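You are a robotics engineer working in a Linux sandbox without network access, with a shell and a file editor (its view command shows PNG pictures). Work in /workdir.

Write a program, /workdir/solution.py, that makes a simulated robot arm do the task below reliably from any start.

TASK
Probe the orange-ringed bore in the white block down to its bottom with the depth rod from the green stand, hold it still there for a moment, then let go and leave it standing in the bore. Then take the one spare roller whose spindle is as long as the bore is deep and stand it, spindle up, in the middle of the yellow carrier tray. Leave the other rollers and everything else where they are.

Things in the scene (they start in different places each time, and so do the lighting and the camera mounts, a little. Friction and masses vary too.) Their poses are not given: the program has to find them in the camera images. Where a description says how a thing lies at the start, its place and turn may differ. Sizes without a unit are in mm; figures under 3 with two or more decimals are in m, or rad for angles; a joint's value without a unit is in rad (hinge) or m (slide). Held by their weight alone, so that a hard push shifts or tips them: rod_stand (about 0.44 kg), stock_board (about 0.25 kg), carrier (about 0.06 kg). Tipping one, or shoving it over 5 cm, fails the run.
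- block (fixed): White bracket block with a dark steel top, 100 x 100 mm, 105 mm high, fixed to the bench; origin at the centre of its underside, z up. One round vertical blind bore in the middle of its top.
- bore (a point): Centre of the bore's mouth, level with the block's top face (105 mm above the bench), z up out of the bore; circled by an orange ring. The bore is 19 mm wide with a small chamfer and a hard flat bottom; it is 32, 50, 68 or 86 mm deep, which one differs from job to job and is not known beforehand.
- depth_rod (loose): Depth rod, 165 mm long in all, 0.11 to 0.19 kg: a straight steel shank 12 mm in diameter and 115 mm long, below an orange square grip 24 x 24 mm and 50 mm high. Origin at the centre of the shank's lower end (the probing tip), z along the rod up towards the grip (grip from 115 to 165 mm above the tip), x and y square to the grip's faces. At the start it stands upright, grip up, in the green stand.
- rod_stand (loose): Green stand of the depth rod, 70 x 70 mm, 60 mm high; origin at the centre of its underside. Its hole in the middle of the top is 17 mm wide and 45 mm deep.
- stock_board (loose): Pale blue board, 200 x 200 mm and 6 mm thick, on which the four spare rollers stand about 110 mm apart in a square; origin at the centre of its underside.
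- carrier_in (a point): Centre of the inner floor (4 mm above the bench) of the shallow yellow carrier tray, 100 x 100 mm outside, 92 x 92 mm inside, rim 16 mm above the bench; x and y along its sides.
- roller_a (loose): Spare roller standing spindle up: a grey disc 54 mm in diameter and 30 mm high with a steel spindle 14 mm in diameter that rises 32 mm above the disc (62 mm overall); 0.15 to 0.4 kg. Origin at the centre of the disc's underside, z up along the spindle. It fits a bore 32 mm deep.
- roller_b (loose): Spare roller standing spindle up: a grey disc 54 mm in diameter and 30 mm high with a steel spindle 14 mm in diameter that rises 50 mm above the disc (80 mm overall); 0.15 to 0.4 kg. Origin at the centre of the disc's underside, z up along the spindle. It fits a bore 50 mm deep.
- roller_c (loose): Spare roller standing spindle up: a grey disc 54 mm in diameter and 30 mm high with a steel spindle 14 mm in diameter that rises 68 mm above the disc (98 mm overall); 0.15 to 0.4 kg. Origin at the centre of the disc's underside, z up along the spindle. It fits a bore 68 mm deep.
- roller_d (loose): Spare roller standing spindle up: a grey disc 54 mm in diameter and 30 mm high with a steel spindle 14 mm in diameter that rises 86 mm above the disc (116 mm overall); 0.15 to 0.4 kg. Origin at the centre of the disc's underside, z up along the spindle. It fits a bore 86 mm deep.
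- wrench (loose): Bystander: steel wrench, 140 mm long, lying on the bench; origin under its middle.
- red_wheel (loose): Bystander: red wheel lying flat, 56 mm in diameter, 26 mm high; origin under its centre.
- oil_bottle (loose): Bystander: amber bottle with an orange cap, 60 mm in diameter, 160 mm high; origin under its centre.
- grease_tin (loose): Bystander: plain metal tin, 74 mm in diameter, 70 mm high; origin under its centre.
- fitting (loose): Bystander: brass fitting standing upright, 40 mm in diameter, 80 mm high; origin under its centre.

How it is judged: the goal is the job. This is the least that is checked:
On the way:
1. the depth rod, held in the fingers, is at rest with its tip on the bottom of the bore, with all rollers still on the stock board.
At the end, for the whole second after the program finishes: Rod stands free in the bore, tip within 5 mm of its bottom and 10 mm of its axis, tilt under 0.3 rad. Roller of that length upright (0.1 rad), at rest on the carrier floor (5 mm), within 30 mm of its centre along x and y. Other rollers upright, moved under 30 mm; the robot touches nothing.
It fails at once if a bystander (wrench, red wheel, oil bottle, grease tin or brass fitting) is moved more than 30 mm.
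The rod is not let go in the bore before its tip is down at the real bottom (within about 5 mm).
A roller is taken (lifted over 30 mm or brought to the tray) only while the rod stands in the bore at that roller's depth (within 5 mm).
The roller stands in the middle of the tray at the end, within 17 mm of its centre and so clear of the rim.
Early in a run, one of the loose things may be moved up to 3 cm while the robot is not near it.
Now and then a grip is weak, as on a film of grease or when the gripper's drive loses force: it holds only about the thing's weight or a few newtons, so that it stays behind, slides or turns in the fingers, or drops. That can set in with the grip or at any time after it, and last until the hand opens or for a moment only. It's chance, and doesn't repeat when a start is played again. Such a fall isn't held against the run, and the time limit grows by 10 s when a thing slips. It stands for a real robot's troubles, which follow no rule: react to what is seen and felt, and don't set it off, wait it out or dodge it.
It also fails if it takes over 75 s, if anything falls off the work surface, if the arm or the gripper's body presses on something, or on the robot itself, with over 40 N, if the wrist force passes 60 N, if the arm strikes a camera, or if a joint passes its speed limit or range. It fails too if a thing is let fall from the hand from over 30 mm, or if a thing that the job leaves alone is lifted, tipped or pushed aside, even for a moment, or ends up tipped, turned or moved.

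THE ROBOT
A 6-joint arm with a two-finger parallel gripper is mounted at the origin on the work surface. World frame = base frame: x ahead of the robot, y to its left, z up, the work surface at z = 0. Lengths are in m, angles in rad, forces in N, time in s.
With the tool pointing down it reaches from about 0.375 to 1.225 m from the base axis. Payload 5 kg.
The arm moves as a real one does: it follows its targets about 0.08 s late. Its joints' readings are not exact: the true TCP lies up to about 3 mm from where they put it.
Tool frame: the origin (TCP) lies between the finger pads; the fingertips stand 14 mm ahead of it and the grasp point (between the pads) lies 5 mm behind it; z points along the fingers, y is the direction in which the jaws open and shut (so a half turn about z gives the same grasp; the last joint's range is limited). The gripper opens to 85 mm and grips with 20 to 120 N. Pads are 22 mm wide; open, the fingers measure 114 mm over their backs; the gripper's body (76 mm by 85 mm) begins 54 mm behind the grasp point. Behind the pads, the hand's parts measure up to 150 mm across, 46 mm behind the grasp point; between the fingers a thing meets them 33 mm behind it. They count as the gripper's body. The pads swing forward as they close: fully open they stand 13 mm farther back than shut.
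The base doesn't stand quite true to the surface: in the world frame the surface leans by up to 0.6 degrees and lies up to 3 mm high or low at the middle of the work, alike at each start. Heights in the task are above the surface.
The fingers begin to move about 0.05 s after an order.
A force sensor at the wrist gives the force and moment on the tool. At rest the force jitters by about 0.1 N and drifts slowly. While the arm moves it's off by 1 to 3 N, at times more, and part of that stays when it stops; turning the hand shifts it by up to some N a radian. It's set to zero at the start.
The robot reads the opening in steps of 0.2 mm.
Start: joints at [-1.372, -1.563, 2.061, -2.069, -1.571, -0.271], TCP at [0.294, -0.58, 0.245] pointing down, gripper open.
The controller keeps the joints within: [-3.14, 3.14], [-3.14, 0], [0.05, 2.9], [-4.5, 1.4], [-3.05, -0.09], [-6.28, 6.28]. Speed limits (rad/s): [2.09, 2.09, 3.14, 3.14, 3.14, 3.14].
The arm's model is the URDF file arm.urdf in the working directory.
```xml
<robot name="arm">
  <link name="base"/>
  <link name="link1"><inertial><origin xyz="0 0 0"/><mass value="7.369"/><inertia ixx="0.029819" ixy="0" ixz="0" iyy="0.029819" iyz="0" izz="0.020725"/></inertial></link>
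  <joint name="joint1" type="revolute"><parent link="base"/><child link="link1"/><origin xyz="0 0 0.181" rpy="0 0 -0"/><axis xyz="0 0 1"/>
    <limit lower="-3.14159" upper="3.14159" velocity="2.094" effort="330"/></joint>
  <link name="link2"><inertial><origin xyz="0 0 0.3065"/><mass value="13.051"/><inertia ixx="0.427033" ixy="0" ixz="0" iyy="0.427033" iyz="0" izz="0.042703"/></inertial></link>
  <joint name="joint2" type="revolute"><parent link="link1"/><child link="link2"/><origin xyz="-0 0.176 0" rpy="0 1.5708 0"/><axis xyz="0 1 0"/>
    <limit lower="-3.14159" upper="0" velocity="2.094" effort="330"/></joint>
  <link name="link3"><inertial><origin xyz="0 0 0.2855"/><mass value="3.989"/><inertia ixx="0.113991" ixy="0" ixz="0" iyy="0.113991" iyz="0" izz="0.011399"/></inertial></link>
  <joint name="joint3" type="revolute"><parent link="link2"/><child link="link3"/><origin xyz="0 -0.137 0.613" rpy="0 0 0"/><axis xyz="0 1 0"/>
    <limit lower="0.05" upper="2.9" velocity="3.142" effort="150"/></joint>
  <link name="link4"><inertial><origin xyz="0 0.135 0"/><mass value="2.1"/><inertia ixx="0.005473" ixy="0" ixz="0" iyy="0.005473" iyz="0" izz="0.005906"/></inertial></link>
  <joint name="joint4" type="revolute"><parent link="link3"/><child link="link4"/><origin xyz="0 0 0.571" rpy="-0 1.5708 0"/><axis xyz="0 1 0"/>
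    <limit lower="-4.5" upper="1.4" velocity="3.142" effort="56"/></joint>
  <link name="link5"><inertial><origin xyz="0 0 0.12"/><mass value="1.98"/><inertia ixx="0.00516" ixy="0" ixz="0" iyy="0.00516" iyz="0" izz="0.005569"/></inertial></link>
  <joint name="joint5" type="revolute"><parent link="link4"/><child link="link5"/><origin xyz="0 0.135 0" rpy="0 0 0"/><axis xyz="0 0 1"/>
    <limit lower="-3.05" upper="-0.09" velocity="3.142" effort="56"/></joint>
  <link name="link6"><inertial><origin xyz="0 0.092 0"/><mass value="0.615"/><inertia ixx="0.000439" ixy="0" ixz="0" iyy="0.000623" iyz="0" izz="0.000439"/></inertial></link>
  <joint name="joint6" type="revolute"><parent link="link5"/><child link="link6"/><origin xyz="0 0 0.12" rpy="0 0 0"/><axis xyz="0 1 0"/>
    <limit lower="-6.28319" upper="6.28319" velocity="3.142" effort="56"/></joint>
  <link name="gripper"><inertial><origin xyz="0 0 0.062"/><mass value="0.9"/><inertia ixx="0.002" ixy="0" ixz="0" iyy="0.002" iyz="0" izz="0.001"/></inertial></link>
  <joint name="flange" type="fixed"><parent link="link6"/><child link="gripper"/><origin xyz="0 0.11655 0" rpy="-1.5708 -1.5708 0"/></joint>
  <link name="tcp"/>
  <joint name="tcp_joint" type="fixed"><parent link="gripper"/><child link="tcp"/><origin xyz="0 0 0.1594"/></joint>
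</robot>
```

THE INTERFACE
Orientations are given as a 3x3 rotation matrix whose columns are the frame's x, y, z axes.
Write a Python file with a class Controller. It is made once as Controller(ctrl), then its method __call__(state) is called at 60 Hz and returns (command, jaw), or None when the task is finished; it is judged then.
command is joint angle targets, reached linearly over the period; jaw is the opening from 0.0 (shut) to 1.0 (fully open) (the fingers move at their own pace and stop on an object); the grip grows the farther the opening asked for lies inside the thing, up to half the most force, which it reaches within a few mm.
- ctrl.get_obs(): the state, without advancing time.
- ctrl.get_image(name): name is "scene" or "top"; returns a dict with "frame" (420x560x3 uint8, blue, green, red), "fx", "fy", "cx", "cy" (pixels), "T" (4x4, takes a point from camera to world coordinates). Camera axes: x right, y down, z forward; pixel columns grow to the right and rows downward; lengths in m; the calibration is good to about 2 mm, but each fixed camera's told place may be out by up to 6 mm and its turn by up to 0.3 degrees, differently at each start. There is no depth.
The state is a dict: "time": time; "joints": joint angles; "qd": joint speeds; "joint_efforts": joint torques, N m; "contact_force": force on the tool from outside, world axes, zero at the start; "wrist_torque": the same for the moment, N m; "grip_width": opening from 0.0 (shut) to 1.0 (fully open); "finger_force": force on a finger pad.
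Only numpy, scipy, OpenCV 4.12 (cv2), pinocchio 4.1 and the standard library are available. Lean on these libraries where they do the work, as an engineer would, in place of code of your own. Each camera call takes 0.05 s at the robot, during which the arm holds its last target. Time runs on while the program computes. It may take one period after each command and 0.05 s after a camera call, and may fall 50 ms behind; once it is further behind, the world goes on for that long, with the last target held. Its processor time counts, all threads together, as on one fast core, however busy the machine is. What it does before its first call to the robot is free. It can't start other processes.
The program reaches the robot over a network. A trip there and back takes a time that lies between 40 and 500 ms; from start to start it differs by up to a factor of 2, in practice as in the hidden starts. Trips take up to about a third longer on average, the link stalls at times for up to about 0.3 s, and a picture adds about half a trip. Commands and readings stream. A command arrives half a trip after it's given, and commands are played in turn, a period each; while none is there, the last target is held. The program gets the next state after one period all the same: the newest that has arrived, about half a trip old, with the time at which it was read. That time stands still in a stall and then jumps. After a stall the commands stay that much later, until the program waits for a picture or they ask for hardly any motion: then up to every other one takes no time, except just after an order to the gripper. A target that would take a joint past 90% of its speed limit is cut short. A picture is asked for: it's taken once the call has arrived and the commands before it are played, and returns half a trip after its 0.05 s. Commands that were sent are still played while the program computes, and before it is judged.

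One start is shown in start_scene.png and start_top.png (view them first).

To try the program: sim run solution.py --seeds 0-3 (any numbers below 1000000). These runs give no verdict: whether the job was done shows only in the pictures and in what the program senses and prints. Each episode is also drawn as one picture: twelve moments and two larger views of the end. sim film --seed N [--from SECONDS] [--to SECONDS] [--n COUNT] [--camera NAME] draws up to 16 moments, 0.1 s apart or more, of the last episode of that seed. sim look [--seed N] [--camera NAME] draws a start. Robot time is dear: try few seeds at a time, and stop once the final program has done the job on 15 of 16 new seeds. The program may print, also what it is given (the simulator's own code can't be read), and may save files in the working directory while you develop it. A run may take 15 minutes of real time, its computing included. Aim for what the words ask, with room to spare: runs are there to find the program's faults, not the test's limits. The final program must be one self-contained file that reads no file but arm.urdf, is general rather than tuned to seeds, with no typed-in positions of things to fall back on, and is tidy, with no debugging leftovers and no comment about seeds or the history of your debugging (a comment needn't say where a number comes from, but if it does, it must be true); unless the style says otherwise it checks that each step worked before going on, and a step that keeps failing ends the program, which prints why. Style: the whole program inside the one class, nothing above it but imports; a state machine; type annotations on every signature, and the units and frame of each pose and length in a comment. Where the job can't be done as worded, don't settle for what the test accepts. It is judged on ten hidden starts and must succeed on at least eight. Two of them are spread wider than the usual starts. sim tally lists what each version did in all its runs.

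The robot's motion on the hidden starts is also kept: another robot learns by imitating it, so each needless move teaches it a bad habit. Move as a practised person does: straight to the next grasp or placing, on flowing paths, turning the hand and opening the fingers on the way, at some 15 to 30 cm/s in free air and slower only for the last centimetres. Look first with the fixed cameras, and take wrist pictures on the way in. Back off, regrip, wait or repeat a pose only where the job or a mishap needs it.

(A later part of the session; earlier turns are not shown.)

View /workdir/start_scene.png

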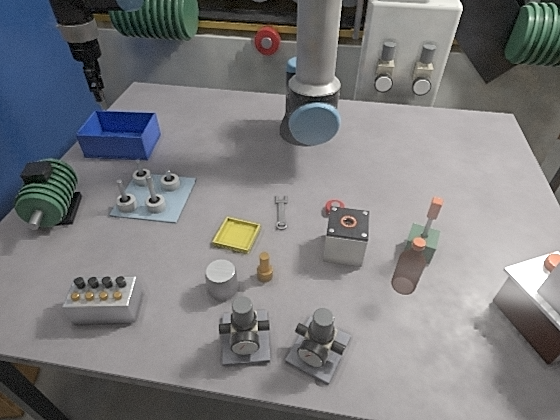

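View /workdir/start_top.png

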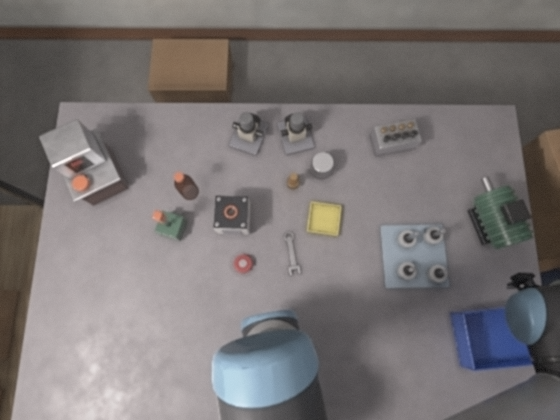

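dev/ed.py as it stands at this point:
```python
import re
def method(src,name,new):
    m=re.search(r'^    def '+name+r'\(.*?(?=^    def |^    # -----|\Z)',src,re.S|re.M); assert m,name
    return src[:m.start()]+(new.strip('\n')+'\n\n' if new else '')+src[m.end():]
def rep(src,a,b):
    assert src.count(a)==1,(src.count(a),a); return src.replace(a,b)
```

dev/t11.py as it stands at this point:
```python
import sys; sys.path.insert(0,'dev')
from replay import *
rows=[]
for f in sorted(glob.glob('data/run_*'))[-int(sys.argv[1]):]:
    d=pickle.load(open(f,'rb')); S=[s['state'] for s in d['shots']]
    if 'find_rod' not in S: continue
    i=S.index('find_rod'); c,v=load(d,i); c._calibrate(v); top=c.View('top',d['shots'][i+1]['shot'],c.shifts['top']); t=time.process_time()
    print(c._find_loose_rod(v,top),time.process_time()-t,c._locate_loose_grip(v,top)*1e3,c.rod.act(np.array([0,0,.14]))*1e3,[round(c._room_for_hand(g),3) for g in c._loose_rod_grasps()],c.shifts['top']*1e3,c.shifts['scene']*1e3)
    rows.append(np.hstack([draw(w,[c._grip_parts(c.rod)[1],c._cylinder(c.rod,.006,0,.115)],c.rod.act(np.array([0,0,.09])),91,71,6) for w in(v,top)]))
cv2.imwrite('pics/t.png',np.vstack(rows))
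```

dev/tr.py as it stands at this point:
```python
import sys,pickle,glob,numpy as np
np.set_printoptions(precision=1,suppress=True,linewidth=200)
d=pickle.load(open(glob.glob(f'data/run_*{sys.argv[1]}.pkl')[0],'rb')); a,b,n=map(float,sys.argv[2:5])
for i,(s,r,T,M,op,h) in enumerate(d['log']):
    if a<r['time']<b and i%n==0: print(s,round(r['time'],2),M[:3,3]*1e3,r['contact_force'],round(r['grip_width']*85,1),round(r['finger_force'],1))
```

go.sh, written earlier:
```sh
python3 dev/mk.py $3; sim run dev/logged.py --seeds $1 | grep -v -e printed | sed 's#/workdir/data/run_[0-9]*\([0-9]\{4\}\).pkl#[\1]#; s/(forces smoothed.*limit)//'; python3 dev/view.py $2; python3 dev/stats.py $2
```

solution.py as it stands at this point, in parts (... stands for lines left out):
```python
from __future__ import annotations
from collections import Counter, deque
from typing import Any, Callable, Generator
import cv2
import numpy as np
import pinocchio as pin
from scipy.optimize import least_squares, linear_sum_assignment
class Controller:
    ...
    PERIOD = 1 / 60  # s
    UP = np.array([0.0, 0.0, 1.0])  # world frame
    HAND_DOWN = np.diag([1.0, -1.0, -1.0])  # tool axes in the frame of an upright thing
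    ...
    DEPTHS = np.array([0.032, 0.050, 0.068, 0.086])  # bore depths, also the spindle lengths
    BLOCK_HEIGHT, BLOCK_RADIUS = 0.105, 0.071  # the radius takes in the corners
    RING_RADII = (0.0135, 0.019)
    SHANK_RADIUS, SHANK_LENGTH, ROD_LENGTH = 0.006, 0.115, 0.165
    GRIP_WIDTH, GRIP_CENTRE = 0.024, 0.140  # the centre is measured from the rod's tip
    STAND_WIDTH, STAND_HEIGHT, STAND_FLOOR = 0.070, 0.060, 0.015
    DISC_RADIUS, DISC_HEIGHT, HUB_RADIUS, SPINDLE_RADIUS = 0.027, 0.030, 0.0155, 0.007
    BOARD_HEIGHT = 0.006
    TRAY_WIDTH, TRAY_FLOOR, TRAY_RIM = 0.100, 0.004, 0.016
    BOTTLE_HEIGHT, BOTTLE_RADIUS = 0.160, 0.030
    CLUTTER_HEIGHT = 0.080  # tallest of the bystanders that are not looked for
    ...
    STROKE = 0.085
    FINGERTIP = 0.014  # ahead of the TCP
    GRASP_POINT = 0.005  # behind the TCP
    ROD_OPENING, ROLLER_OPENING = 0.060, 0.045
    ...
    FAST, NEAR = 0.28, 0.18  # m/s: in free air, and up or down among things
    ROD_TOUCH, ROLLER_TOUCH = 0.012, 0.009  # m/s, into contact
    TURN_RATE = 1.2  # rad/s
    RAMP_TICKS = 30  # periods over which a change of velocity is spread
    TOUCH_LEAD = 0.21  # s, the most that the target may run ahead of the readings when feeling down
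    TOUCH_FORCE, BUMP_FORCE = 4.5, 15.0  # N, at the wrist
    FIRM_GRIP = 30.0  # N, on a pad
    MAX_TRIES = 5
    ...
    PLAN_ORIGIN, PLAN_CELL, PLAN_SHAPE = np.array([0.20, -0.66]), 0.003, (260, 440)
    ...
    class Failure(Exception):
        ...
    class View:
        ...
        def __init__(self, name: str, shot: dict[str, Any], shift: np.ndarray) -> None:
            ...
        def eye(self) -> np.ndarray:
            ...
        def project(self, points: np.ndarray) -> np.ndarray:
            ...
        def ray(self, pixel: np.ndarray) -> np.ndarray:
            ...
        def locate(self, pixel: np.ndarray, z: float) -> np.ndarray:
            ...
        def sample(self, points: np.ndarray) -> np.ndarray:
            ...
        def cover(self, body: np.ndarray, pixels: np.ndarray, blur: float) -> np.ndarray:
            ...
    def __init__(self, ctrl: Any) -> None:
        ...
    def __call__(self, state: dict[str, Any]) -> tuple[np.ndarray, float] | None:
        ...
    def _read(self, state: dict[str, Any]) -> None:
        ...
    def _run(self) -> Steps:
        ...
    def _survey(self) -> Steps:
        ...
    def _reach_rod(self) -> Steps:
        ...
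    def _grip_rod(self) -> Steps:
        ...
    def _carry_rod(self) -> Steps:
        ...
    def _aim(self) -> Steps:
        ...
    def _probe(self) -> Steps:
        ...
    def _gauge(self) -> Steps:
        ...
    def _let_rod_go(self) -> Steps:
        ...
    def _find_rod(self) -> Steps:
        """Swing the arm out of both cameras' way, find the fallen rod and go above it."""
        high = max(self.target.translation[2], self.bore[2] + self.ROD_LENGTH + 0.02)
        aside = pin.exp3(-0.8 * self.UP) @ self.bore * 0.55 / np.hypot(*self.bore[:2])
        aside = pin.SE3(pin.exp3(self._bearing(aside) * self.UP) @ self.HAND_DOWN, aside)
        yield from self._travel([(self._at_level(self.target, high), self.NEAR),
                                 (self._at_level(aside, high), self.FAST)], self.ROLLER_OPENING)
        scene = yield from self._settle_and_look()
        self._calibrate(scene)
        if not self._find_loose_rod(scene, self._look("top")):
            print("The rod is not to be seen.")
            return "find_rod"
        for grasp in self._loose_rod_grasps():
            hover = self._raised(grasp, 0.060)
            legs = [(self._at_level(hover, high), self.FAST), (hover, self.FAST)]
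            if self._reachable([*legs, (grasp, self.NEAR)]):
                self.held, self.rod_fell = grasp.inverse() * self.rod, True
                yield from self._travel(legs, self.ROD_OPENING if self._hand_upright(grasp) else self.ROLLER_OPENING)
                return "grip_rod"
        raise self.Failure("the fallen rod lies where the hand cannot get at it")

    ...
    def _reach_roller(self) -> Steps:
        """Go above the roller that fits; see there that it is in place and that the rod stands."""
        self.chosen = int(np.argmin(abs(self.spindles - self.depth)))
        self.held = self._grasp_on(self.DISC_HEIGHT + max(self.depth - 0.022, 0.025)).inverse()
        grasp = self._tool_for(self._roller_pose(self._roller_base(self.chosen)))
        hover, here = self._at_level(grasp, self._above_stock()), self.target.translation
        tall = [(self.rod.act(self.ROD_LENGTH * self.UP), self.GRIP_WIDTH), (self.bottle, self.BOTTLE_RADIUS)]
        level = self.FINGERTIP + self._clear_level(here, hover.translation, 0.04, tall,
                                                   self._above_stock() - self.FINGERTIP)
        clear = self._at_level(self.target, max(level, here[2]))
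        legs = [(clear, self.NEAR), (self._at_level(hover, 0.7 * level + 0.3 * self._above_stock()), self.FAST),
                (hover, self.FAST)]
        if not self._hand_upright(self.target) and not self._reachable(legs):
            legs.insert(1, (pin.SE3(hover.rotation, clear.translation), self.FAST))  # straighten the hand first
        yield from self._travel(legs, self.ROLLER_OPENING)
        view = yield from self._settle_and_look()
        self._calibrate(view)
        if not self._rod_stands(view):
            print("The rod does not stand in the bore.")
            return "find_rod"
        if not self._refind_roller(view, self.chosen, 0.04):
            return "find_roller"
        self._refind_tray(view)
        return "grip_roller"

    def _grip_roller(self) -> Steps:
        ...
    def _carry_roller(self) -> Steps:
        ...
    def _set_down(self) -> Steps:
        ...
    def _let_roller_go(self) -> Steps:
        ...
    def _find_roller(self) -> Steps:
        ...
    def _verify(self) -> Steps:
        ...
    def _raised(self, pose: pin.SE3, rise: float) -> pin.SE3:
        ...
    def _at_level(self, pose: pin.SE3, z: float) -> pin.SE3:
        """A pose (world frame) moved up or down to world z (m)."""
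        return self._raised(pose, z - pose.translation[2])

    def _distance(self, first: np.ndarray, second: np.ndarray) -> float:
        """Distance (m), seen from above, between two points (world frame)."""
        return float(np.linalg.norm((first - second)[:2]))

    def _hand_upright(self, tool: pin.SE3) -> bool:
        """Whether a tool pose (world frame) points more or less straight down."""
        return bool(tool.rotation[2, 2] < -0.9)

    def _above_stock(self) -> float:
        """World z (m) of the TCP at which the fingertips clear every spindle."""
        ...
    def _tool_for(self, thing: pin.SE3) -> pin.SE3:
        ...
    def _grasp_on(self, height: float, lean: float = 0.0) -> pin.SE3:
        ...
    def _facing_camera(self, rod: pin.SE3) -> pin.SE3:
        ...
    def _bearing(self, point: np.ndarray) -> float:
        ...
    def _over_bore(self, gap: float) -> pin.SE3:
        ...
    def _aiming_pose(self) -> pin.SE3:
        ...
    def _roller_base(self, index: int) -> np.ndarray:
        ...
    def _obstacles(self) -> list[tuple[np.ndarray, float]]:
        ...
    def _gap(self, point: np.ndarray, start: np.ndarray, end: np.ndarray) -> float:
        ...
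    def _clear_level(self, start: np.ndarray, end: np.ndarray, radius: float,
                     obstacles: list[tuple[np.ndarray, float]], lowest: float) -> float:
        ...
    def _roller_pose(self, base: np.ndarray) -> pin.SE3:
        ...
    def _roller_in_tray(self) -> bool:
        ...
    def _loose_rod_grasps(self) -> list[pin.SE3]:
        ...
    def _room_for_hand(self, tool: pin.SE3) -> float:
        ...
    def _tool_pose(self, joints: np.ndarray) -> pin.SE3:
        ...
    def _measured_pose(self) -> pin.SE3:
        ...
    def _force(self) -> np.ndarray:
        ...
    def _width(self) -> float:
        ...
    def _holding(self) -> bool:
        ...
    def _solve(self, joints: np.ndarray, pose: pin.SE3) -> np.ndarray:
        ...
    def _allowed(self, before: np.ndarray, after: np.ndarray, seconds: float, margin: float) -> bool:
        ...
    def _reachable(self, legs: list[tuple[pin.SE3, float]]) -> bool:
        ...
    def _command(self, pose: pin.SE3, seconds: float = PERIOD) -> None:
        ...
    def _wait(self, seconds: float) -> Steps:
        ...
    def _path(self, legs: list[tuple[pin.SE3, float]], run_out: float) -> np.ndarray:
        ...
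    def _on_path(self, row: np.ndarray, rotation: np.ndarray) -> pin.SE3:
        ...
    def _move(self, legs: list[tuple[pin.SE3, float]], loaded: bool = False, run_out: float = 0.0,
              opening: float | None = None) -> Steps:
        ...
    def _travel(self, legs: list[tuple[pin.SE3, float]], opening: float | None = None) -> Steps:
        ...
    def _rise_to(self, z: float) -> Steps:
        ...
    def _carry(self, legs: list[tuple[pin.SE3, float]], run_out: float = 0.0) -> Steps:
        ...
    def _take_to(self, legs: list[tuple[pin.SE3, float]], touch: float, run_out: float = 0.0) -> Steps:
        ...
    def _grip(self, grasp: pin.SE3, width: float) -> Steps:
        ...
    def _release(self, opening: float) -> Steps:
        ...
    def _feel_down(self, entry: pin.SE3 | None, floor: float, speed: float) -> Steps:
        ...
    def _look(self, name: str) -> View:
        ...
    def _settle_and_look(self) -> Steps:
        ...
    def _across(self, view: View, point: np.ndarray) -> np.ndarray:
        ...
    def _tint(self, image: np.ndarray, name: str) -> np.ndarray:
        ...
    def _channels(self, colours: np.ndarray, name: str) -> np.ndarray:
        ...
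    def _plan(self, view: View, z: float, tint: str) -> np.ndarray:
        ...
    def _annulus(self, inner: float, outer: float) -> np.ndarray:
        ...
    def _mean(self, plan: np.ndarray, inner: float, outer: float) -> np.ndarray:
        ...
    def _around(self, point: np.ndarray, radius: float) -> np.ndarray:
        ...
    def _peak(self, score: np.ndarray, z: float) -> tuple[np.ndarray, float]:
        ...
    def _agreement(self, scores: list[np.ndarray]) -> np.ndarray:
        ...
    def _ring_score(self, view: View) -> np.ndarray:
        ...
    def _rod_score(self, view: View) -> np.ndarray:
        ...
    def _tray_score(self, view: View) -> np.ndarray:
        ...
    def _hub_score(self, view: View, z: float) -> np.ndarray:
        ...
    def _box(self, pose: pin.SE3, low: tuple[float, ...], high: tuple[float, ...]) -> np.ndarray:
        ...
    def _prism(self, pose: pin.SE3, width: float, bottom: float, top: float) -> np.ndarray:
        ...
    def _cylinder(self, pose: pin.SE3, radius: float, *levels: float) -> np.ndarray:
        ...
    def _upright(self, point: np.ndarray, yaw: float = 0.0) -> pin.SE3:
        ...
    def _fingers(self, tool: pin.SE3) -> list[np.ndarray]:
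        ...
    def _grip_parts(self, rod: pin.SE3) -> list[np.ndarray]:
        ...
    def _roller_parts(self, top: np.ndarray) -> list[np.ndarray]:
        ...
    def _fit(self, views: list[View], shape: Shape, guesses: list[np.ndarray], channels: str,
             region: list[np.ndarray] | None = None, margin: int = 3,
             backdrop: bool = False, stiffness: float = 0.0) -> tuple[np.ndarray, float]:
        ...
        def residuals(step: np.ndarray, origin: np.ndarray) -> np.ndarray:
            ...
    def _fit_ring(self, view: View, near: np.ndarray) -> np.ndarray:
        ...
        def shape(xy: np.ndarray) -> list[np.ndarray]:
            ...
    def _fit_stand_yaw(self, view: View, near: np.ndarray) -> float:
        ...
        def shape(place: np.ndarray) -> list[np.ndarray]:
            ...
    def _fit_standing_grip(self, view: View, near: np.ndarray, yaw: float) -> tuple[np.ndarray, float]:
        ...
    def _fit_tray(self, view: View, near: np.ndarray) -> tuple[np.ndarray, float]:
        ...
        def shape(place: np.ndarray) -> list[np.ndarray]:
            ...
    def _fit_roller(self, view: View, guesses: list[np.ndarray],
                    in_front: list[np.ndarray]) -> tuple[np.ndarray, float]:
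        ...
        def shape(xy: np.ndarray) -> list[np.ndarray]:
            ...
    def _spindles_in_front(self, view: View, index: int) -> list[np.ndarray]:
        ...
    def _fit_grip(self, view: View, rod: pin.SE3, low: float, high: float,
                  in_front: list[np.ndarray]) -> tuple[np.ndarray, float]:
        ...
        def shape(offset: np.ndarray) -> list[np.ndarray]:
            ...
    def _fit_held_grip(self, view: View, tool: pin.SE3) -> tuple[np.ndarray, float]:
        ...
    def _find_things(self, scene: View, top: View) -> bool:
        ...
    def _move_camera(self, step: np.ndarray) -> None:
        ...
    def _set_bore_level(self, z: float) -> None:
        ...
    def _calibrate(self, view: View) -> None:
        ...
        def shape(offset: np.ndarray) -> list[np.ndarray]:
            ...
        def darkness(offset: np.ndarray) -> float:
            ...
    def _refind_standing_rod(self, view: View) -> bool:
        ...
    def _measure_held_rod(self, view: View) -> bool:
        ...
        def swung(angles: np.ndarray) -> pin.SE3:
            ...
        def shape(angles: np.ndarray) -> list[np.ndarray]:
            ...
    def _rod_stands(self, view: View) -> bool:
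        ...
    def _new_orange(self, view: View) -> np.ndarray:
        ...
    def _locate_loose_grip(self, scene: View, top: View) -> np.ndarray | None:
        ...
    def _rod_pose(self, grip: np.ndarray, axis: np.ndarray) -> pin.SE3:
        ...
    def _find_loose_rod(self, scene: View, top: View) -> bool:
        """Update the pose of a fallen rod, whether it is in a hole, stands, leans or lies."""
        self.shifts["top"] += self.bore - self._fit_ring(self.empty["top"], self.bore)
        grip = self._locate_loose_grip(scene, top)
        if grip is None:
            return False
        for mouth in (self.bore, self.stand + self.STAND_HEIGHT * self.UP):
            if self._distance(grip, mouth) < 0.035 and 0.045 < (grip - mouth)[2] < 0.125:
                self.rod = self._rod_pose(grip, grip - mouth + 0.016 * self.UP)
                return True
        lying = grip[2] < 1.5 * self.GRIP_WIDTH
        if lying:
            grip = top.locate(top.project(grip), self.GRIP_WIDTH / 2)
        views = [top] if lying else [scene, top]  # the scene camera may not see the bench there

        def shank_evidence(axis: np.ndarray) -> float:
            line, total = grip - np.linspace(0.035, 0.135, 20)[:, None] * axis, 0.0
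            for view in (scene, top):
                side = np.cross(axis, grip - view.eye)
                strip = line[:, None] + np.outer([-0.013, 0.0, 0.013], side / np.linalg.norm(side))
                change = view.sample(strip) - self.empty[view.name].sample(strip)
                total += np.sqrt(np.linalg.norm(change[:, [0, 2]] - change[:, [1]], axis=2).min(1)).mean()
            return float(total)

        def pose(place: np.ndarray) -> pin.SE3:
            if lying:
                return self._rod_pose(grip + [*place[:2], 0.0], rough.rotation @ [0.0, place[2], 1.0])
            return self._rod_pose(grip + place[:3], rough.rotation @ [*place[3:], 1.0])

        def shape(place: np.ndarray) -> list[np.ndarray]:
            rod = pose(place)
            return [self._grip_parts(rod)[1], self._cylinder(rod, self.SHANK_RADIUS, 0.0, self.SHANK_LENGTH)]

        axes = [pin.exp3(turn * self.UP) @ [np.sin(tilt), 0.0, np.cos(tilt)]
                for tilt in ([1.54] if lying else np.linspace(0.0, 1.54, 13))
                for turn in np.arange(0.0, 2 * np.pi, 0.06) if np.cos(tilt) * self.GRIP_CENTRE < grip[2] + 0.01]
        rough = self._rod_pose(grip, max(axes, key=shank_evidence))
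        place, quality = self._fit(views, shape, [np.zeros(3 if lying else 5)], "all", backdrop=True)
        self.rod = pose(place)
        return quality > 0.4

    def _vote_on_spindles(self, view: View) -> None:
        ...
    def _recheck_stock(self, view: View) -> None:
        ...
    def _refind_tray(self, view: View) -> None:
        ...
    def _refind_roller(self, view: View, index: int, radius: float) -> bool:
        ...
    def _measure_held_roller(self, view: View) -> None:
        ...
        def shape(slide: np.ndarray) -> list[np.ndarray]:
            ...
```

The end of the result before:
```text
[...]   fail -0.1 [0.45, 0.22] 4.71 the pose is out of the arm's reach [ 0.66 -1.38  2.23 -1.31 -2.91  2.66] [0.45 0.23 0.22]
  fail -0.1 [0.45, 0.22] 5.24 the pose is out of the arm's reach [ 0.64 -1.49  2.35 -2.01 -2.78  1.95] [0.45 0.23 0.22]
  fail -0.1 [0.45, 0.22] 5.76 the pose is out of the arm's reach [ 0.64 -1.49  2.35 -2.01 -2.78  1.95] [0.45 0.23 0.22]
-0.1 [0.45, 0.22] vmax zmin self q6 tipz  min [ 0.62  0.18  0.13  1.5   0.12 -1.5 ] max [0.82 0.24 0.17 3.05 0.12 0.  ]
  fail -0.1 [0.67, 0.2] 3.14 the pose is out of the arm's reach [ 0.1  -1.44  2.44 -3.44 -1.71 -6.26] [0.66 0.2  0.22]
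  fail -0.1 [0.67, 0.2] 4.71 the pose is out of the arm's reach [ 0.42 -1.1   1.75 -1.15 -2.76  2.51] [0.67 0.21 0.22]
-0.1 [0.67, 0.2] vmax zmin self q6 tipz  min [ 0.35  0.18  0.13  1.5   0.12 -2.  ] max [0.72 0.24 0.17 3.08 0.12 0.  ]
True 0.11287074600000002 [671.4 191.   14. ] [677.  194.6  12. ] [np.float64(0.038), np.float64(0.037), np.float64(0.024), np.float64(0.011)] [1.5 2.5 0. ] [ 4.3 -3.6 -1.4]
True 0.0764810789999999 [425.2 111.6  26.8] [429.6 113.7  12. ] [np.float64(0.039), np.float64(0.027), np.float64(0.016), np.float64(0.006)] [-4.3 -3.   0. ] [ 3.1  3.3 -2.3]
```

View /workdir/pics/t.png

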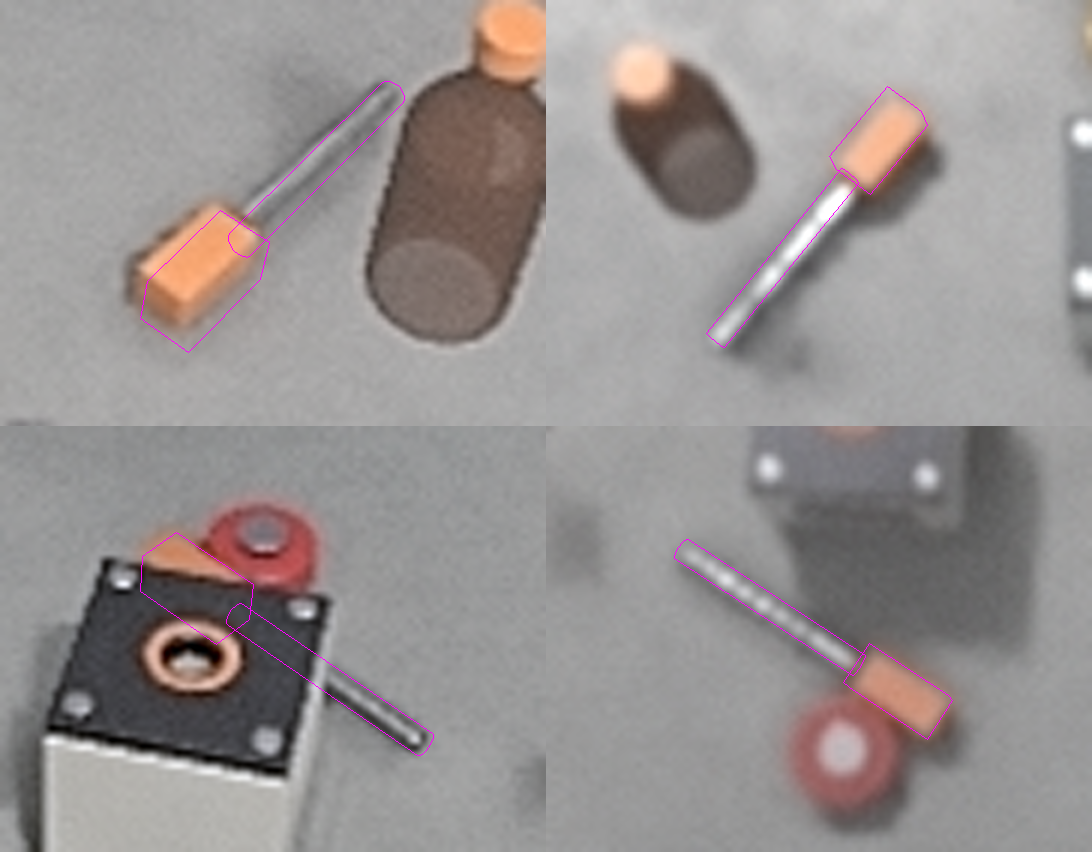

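```bash
cd /workdir; cat > dev/e12.py <<'E'
from ed import *
s=open('solution.py').read()
a=s.index('        def pose(place'); b=s.index('        axes = [pin.exp3(turn')
s=s[:a]+'''        def pose(swing: np.ndarray) -> pin.SE3:
            return self._rod_pose(grip, rough.rotation @ [0.0 if lying else swing[0], swing[1], 1.0])

        def shape(swing: np.ndarray) -> list[np.ndarray]:
            rod = pose(swing)
            return [self._grip_parts(rod)[1], self._cylinder(rod, self.SHANK_RADIUS, 0.0, self.SHANK_LENGTH)]

'''+s[b:]
s=rep(s,'''        place, quality = self._fit(views, shape, [np.zeros(3 if lying else 5)], "all", backdrop=True)
        self.rod = pose(place)
        return quality > 0.4''','''        swing, quality = self._fit(views, shape, [np.zeros(2)], "all", backdrop=True, stiffness=1.0)
        self.rod = pose(swing)
        return quality > 0.3''')
s=rep(s,'''        for grasp in self._loose_rod_grasps():
''','''        for grasp in map(self._least_turn, self._loose_rod_grasps()):
''')
s=rep(s,'''    def _hand_upright(''','''    def _least_turn(self, tool: pin.SE3) -> pin.SE3:
        """A tool pose (world frame) or its half turn, the same grasp, whichever is nearer the present."""
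        if tool.rotation[:, 1] @ self.target.rotation[:, 1] < -0.2:
            return tool * self._upright(np.zeros(3), np.pi)
        return tool

    def _hand_upright(''')
s=rep(s,'''        grasp = self._tool_for(self._roller_pose(self._roller_base(self.chosen)))
''','''        roller = self._roller_pose(self._roller_base(self.chosen))
        grasp = self._least_turn(self._tool_for(roller))
        self.held = grasp.inverse() * roller
''')
s=rep(s,'''            legs.insert(1, (pin.SE3(hover.rotation, clear.translation), self.FAST))  # straighten the hand first
''','''            straighten = pin.Quaternion.FromTwoVectors(clear.rotation[:, 2], -self.UP).matrix()
            legs.insert(1, (pin.SE3(straighten @ clear.rotation, clear.translation), self.FAST))
''')
s=rep(s,'''        aside = pin.SE3(pin.exp3(self._bearing(aside) * self.UP) @ self.HAND_DOWN, aside)
''','''        aside = self._least_turn(self._upright(aside, self._bearing(aside)) * self._grasp_on(0.0))
''')
open('solution.py','w').write(s)
E
python3 dev/e12.py; python3 dev/kin.py | grep -v "hand cannot"; python3 dev/t11.py 2;  bash dev/go.sh 30-37 8
```

View /workdir/pics/t.png

```text
-0.03 [0.42, 0.03] vmax zmin self q6 tipz  min [0.37 0.19 0.16 1.64 0.12 1.  ] max [0.67 0.27 0.18 5.69 0.12 1.5 ]
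-0.03 [0.45, 0.22] vmax zmin self q6 tipz  min [ 0.41  0.18  0.13  1.5   0.12 -1.  ] max [0.66 0.24 0.17 4.65 0.12 0.  ]
-0.03 [0.67, 0.2] vmax zmin self q6 tipz  min [ 0.35  0.18  0.13  1.5   0.12 -1.  ] max [0.61 0.24 0.17 4.65 0.12 0.  ]
-0.1 [0.42, 0.03] vmax zmin self q6 tipz  min [0.53 0.18 0.16 2.31 0.12 1.  ] max [0.65 0.24 0.18 3.09 0.12 1.5 ]
-0.1 [0.45, 0.22] vmax zmin self q6 tipz  min [ 0.41  0.18  0.13  1.5   0.12 -1.5 ] max [0.64 0.24 0.17 4.65 0.12 0.  ]
-0.1 [0.67, 0.2] vmax zmin self q6 tipz  min [ 0.35  0.18  0.13  1.5   0.12 -2.  ] max [0.6  0.24 0.17 4.65 0.12 0.  ]
True 0.06827299600000014 [671.4 191.   14. ] [672.  191.3  12. ] [np.float64(0.03), np.float64(0.03), np.float64(0.026), np.float64(0.013)] [1.5 2.5 0. ] [ 4.3 -3.6 -1.4]
True 0.07291462599999998 [425.2 111.6  26.8] [426.8 112.6  12. ] [np.float64(0.043), np.float64(0.031), np.float64(0.019), np.float64(0.009)] [-4.3 -3.   0. ] [ 3.1  3.3 -2.3]
seed 30: ran (25.63 s, 0.21 s of it while the program computed)
  peaks : {'wrist_N': 32.02, 'joint_speed': 0.36}
    Done: the bore is 50 mm deep and its roller is in the tray.
    survey@0.0 reach_rod@0.3 grip_rod@4.4 carry_rod@5.6 aim@7.6 probe@7.8 gauge@13.3 reach_roller@14.6 grip_roller@17.4 carry_roller@19.0 set_down@21.5 verify@23.2 done@24.3 
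    [3906]
seed 31: ran (29.67 s, 0.33 s of it while the program computed)
  peaks : {'wrist_N': 24.34, 'joint_speed': 0.33}
    Done: the bore is 68 mm deep and its roller is in the tray.
    survey@0.0 reach_rod@0.3 grip_rod@4.9 carry_rod@6.2 aim@8.4 probe@8.7 gauge@16.8 reach_roller@18.0 grip_roller@21.4 carry_roller@22.7 set_down@25.7 verify@27.1 done@28.3 
    [7422]
seed 32: ran (29.75 s, 0.32 s of it while the program computed)
  peaks : {'wrist_N': 25.45, 'joint_speed': 0.5}
    Done: the bore is 86 mm deep and its roller is in the tray.
    survey@0.0 reach_rod@0.4 grip_rod@4.7 carry_rod@6.0 aim@8.1 probe@8.4 gauge@17.6 reach_roller@19.0 grip_roller@21.8 carry_roller@23.0 set_down@25.5 verify@27.1 done@28.3 
    [4226]
seed 33: ran (28.43 s, 0.33 s of it while the program computed)
  peaks : {'wrist_N': 17.16, 'joint_speed': 0.38}
    Done: the bore is 68 mm deep and its roller is in the tray.
    survey@0.0 reach_rod@0.3 grip_rod@4.7 carry_rod@6.0 aim@8.1 probe@8.4 gauge@15.4 reach_roller@16.7 grip_roller@20.1 carry_roller@21.4 set_down@24.4 verify@25.9 done@27.0 
    [1478]
seed 34: ran (28.71 s, 0.28 s of it while the program computed)
  peaks : {'wrist_N': 23.97, 'joint_speed': 0.32}
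    Done: the bore is 68 mm deep and its roller is in the tray.
    survey@0.0 reach_rod@0.3 grip_rod@4.8 carry_rod@6.1 aim@8.9 probe@9.2 gauge@16.6 reach_roller@17.8 grip_roller@20.8 carry_roller@22.1 set_down@24.7 verify@26.2 done@27.3 
    [7875]
seed 35: ran (28.87 s, 0.33 s of it while the program computed)
  peaks : {'wrist_N': 19.5, 'joint_speed': 0.34}
    Done: the bore is 68 mm deep and its roller is in the tray.
    survey@0.0 reach_rod@0.3 grip_rod@5.0 carry_rod@6.3 aim@8.8 probe@9.0 gauge@16.0 reach_roller@17.2 grip_roller@20.5 carry_roller@21.8 set_down@24.9 verify@26.4 done@27.5 
    [4318]
seed 36: ran (25.22 s, 0.35 s of it while the program computed)
  peaks : {'wrist_N': 26.86, 'joint_speed': 0.36}
    Done: the bore is 32 mm deep and its roller is in the tray.
    survey@0.0 reach_rod@0.3 grip_rod@4.6 carry_rod@5.8 aim@8.2 probe@8.4 gauge@12.6 reach_roller@13.8 grip_roller@16.8 carry_roller@18.3 set_down@21.4 verify@22.8 done@23.8 
    [7970]
seed 37: ran (31.78 s, 0.34 s of it while the program computed)
  peaks : {'wrist_N': 23.41, 'joint_speed': 0.33}
    Done: the bore is 50 mm deep and its roller is in the tray.
    survey@0.0 reach_rod@0.4 grip_rod@4.9 carry_rod@6.2 aim@8.2 probe@8.4 gauge@14.0 reach_roller@15.4 grip_roller@18.7 carry_roller@20.1 set_down@23.0 verify@29.1 done@30.4 
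    [5204]
seed 30 drawn, picture: /workdir/pics/film_29_30.png
seed 31 drawn, picture: /workdir/pics/film_29_31.png
seed 32 drawn, picture: /workdir/pics/film_29_32.png
seed 33 drawn, picture: /workdir/pics/film_29_33.png
seed 34 drawn, picture: /workdir/pics/film_29_34.png
seed 35 drawn, picture: /workdir/pics/film_29_35.png
seed 36 drawn, picture: /workdir/pics/film_29_36.png
seed 37 drawn, picture: /workdir/pics/film_29_37.png
8 run
3906 grip_rod F[-0.2 -0.2  1.6] w23.1 grip_roller F[-0.6  0.7  2.6] w12.5 | side [-0.3 -0.3] peak 24 stand [454.4 305.5] tip [461.7 159.   55.7] | from [ 533.  -255.6] set [632.4 -11.6   3.2] peak 33 end [ 2.8 -1.1]
1478 grip_rod F[ 0.3 -0.   1.6] w23.1 grip_roller F[-0.   0.2  2.3] w12.5 | side [-0.1  0.1] peak 21 stand [425.7 381.9] tip [554.5 229.3  38.2] | from [ 492.2 -364.6] set [627.   20.8   2.4] peak 17 end [ 5.  -1.6]
4226 grip_rod F[0.4 0.4 2.1] w23.4 grip_roller F[ 0.2  0.2 -0.5] w12.5 | side [ 0.1 -0.2] peak 30 stand [413.7 342.2] tip [489.8 221.4  18.3] | from [ 623.1 -181.1] set [599.6  78.8   2.5] peak 23 end [ 3.8 -0.2]
7422 grip_rod F[ 0.4 -0.2  0.9] w23.1 grip_roller F[ 0.1 -0.3  0.7] w12.5 | side [ 0.2 -0.1] peak 27 stand [532.8 410. ] tip [682.8 204.2  38.4] | from [ 437.3 -325.9] set [560.4  37.6   2.3] peak 24 end [3.  1.8]
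7875 grip_rod F[-0.3  0.5  2.5] w23.1 grip_roller F[-0.6  1.2  2.2] w12.5 | side [ 0.3 -0.3] peak 26 stand [569.5 386.5] tip [668.3  92.5  38.7] | from [ 499.7 -331.1] set [519.4 -48.4   2.6] peak 25 end [2.4 0.3]
4318 grip_rod F[0.2 0.5 1.2] w23.1 grip_roller F[-0.4  0.3  1.7] w12.5 | side [0.1 0.1] peak 23 stand [525.1 434.3] tip [506.3 130.6  38.2] | from [ 455.8 -403.4] set [ 570.2 -121.3    2.6] peak 20 end [ 3.1 -0.6]
7970 grip_rod F[-0.8  0.8  2.2] w23.1 grip_roller F[-0.7  0.9  2.8] w12.0 | side [0.3 0.8] peak 31 stand [465.7 327.3] tip [474.1  62.6  74.2] | from [ 407.9 -376.9] set [ 605.3 -133.1    3.3] peak 21 end [ 2.2 -2.2]
5204 grip_rod F[0.2 0.5 1.7] w23.4 grip_roller F[-0.1  0.7  1. ] w12.5 | side [0.2 0.2] peak 26 stand [518.4 366.1] tip [519.7 202.4  55.8] | from [ 368.2 -309.3] set [639.5 -41.7  -4.5] peak 26 end [ 1.3 -2.1]
```

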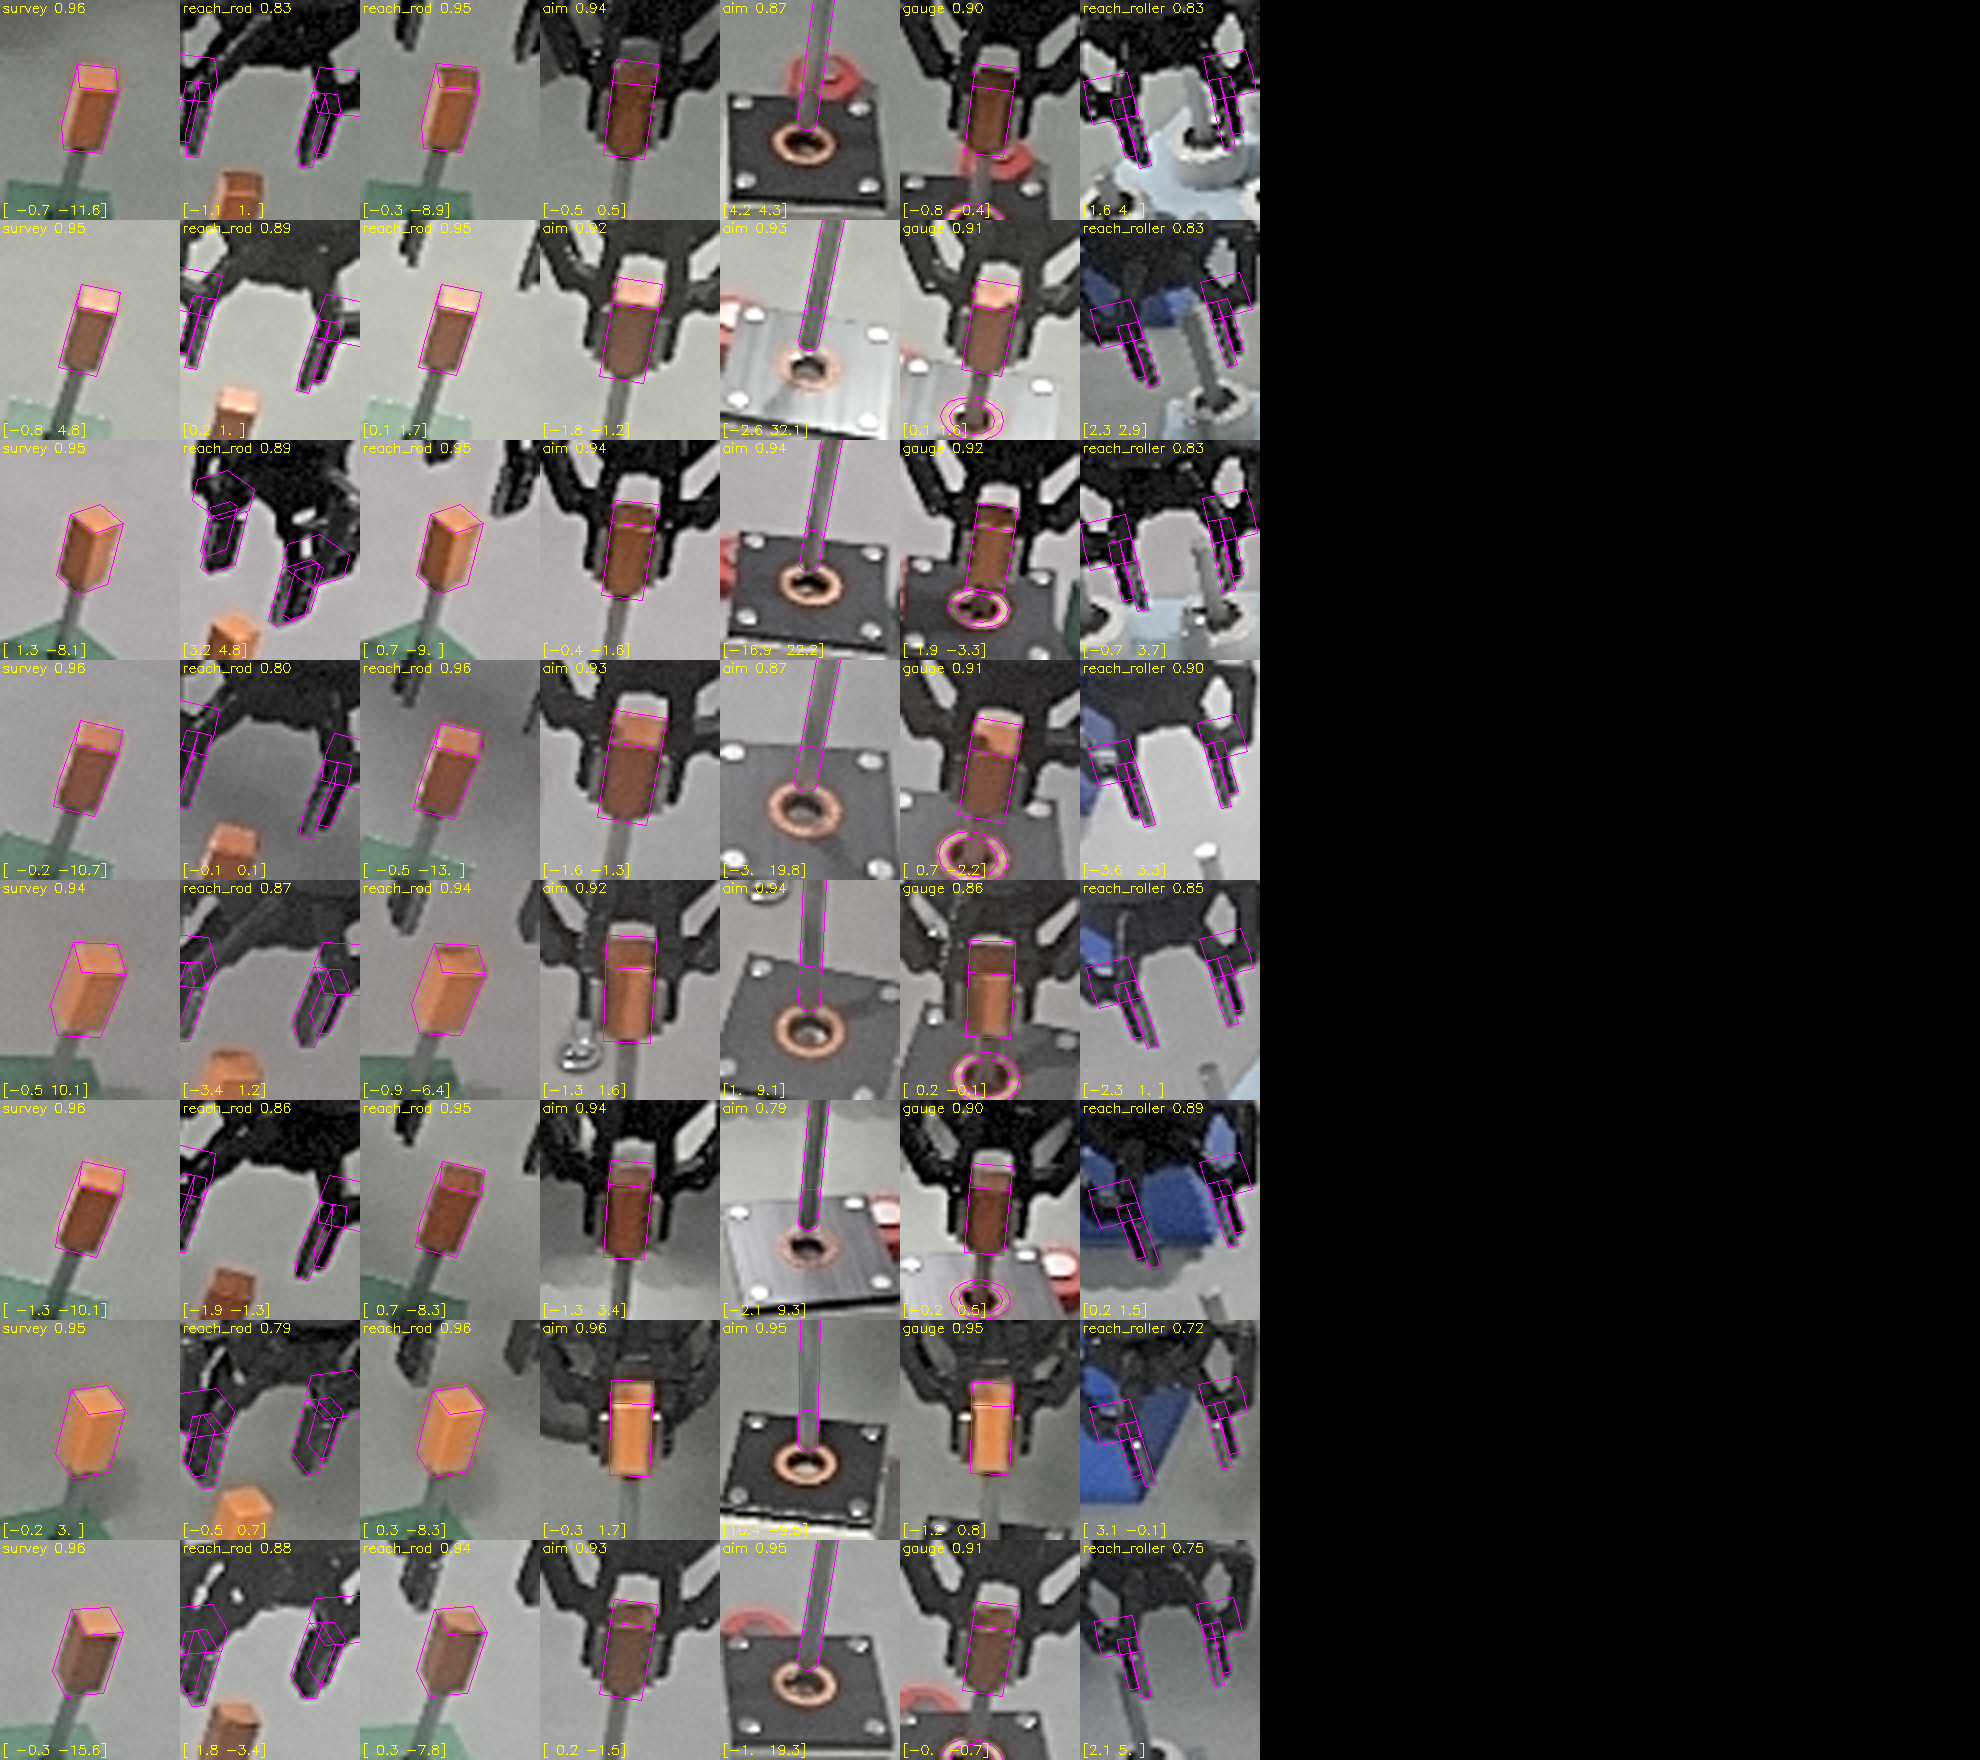

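```bash
cd /workdir; cat > dev/weak.py <<'E'
import sys,pickle,glob,numpy as np
for f in sorted(glob.glob('data/run_*'))[-int(sys.argv[1]):]:
    log=pickle.load(open(f,'rb'))['log']; o=''; t0=0
    for i in range(1,len(log)):
        a,b=log[i-1][1],log[i][1]
        if log[i][0].startswith('grip'): t0=b['time']
        if a['finger_force']>30>=b['finger_force'] and all(l[4]==0 for l in log[max(i-15,0):i]):
            j=next((k for k in range(i,len(log)) if log[k][1]['finger_force']>30 or log[k][4]>0),len(log)-1)
            o+=f" {log[i][0]}@{b['time']:.1f} (+{b['time']-t0:.1f}s, lasted {log[j][1]['time']-b['time']:.2f}, width {log[j][1]['grip_width']*85:.0f})"
    if o: print(f[-8:-4],o)
E
python3 dev/weak.py 30; python3 dev/tr.py 5204 22.8 29.4 9;
```

```text
9059  carry_roller@28.6 (+1.1s, lasted 0.07, width 13)
0553  carry_roller@19.0 (+0.2s, lasted 0.53, width 0) carry_roller@24.1 (+1.0s, lasted 0.05, width 12)
7047  carry_rod@6.7 (+0.2s, lasted 0.63, width 0)
1941  probe@8.5 (+2.3s, lasted 0.13, width 23)
9869  carry_rod@7.8 (+1.7s, lasted 0.13, width 23)
4058  carry_rod@8.4 (+1.7s, lasted 0.43, width 0) carry_roller@33.7 (+1.4s, lasted 0.40, width 0)
2095  carry_rod@7.9 (+1.6s, lasted 0.43, width 0)
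carry_roller 22.93 [638.8 -41.5  76.2] [ 0.2 -2.2 -4.3] 12.5 49.2
set_down 23.07 [638.6 -41.4  64.6] [-0.  -1.1 -3.1] 12.5 49.2
set_down 23.23 [638.8 -41.5  62.4] [ 0.8 -1.4 -2.8] 12.5 49.2
set_down 23.38 [638.9 -41.5  61.2] [ 0.8 -1.8 -3. ] 12.5 49.2
set_down 23.52 [638.9 -41.5  59.9] [ 1.  -1.5 -2.4] 12.5 49.2
set_down 23.68 [638.9 -41.5  58.5] [ 0.8 -1.6 -2.5] 12.5 49.2
set_down 23.82 [638.9 -41.5  57.2] [ 1.1 -1.8 -2.1] 12.5 49.2
set_down 23.98 [639.1 -41.6  56. ] [-0.7 -0.3  4.7] 12.8 49.2
set_down 24.12 [639.  -41.5  55.6] [ 0.3 -1.5 -2. ] 12.8 48.5
set_down 24.27 [638.9 -41.5  55.8] [ 0.6 -1.4 -2.1] 12.8 48.5
set_down 24.43 [638.9 -41.5  55.8] [ 0.8 -1.5 -2. ] 12.8 48.5
set_down 24.57 [639.1 -41.5  54.9] [-0.5  0.1  5. ] 12.8 49.2
set_down 24.73 [639.  -41.5  54.5] [ 0.5 -1.5 -2.1] 12.8 48.5
set_down 24.88 [638.9 -41.5  54.7] [ 0.8 -1.3 -2.5] 12.8 48.5
set_down 25.02 [638.9 -41.5  54.7] [ 0.8 -1.1 -2.2] 12.8 48.5
set_down 25.18 [639.1 -41.5  53.8] [-0.5  0.4  4.2] 12.8 49.2
set_down 25.32 [639.  -41.5  53.6] [ 0.4 -0.8 -2.1] 12.8 48.5
set_down 25.48 [638.9 -41.5  53.7] [ 0.3 -0.9 -2.4] 12.8 48.5
set_down 25.62 [638.9 -41.5  53.6] [ 0.4 -1.  -1.9] 12.8 48.5
set_down 25.77 [639.2 -41.5  52.7] [-0.6  0.3  4.5] 12.8 49.2
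set_down 25.93 [639.  -41.5  52.6] [ 0.3 -1.5 -1.8] 12.8 48.5
set_down 26.07 [638.9 -41.5  52.7] [ 0.4 -1.5 -2.2] 12.8 48.5
set_down 26.23 [638.9 -41.5  52.5] [ 0.4 -1.4 -2.1] 12.8 48.5
set_down 26.38 [639.2 -41.5  51.6] [-0.1  0.1  4.5] 12.8 49.2
set_down 26.52 [639.  -41.5  51.7] [ 0.6 -1.5 -2.2] 12.8 48.5
set_down 26.68 [638.9 -41.5  51.6] [ 0.5 -1.7 -2.4] 12.8 48.5
set_down 26.82 [638.9 -41.5  51.4] [ 0.9 -1.7 -2.4] 12.8 48.5
set_down 26.98 [639.2 -41.5  50.4] [ 0.2 -0.3  4.5] 12.8 49.1
set_down 27.12 [639.  -41.5  50.6] [ 0.9 -1.6 -2.3] 12.8 48.5
set_down 27.27 [638.9 -41.5  50.6] [ 0.8 -1.5 -2.4] 12.8 48.5
set_down 27.43 [638.9 -41.5  50.3] [ 0.8 -1.7 -2.6] 12.8 48.5
set_down 27.57 [639.2 -41.5  49.3] [-0.2 -0.   4.3] 12.8 49.1
set_down 27.73 [639.  -41.5  49.6] [ 0.7 -1.6 -2.4] 12.8 48.5
set_down 27.88 [638.9 -41.5  49.6] [ 0.8 -1.6 -2.3] 12.8 48.5
set_down 28.02 [639.  -41.5  49.1] [-1.1 -1.5  4. ] 12.8 49.1
set_down 28.18 [639.4 -41.6  48.4] [-1.8  0.3 10. ] 12.8 56.7
set_down 28.32 [639.  -41.5  48.6] [ 0.2 -1.5 -2.7] 12.8 49.3
set_down 28.48 [638.9 -41.5  48.6] [ 0.2 -1.5 -2.2] 12.8 49.4
set_down 28.62 [639.3 -41.6  48.4] [-4.7  0.  15.5] 12.8 56.8
set_down 28.77 [639.6 -41.6  48.5] [ 1.6 -1.3  2. ] 12.8 51.4
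set_down 28.93 [639.5 -41.7  48.5] [ 1.8 -1.2  3.3] 12.8 49.6
set_down 29.07 [639.5 -41.7  48.5] [ 0.9 -1.1  1.4] 13.2 22.5
verify 29.23 [639.1 -41.6  48.1] [ 0.3 -1.4 -0. ] 34.7 0.0
verify 29.38 [639.  -41.5  48.2] [ 0.5 -1.3 -0.2] 45.0 0.0
```

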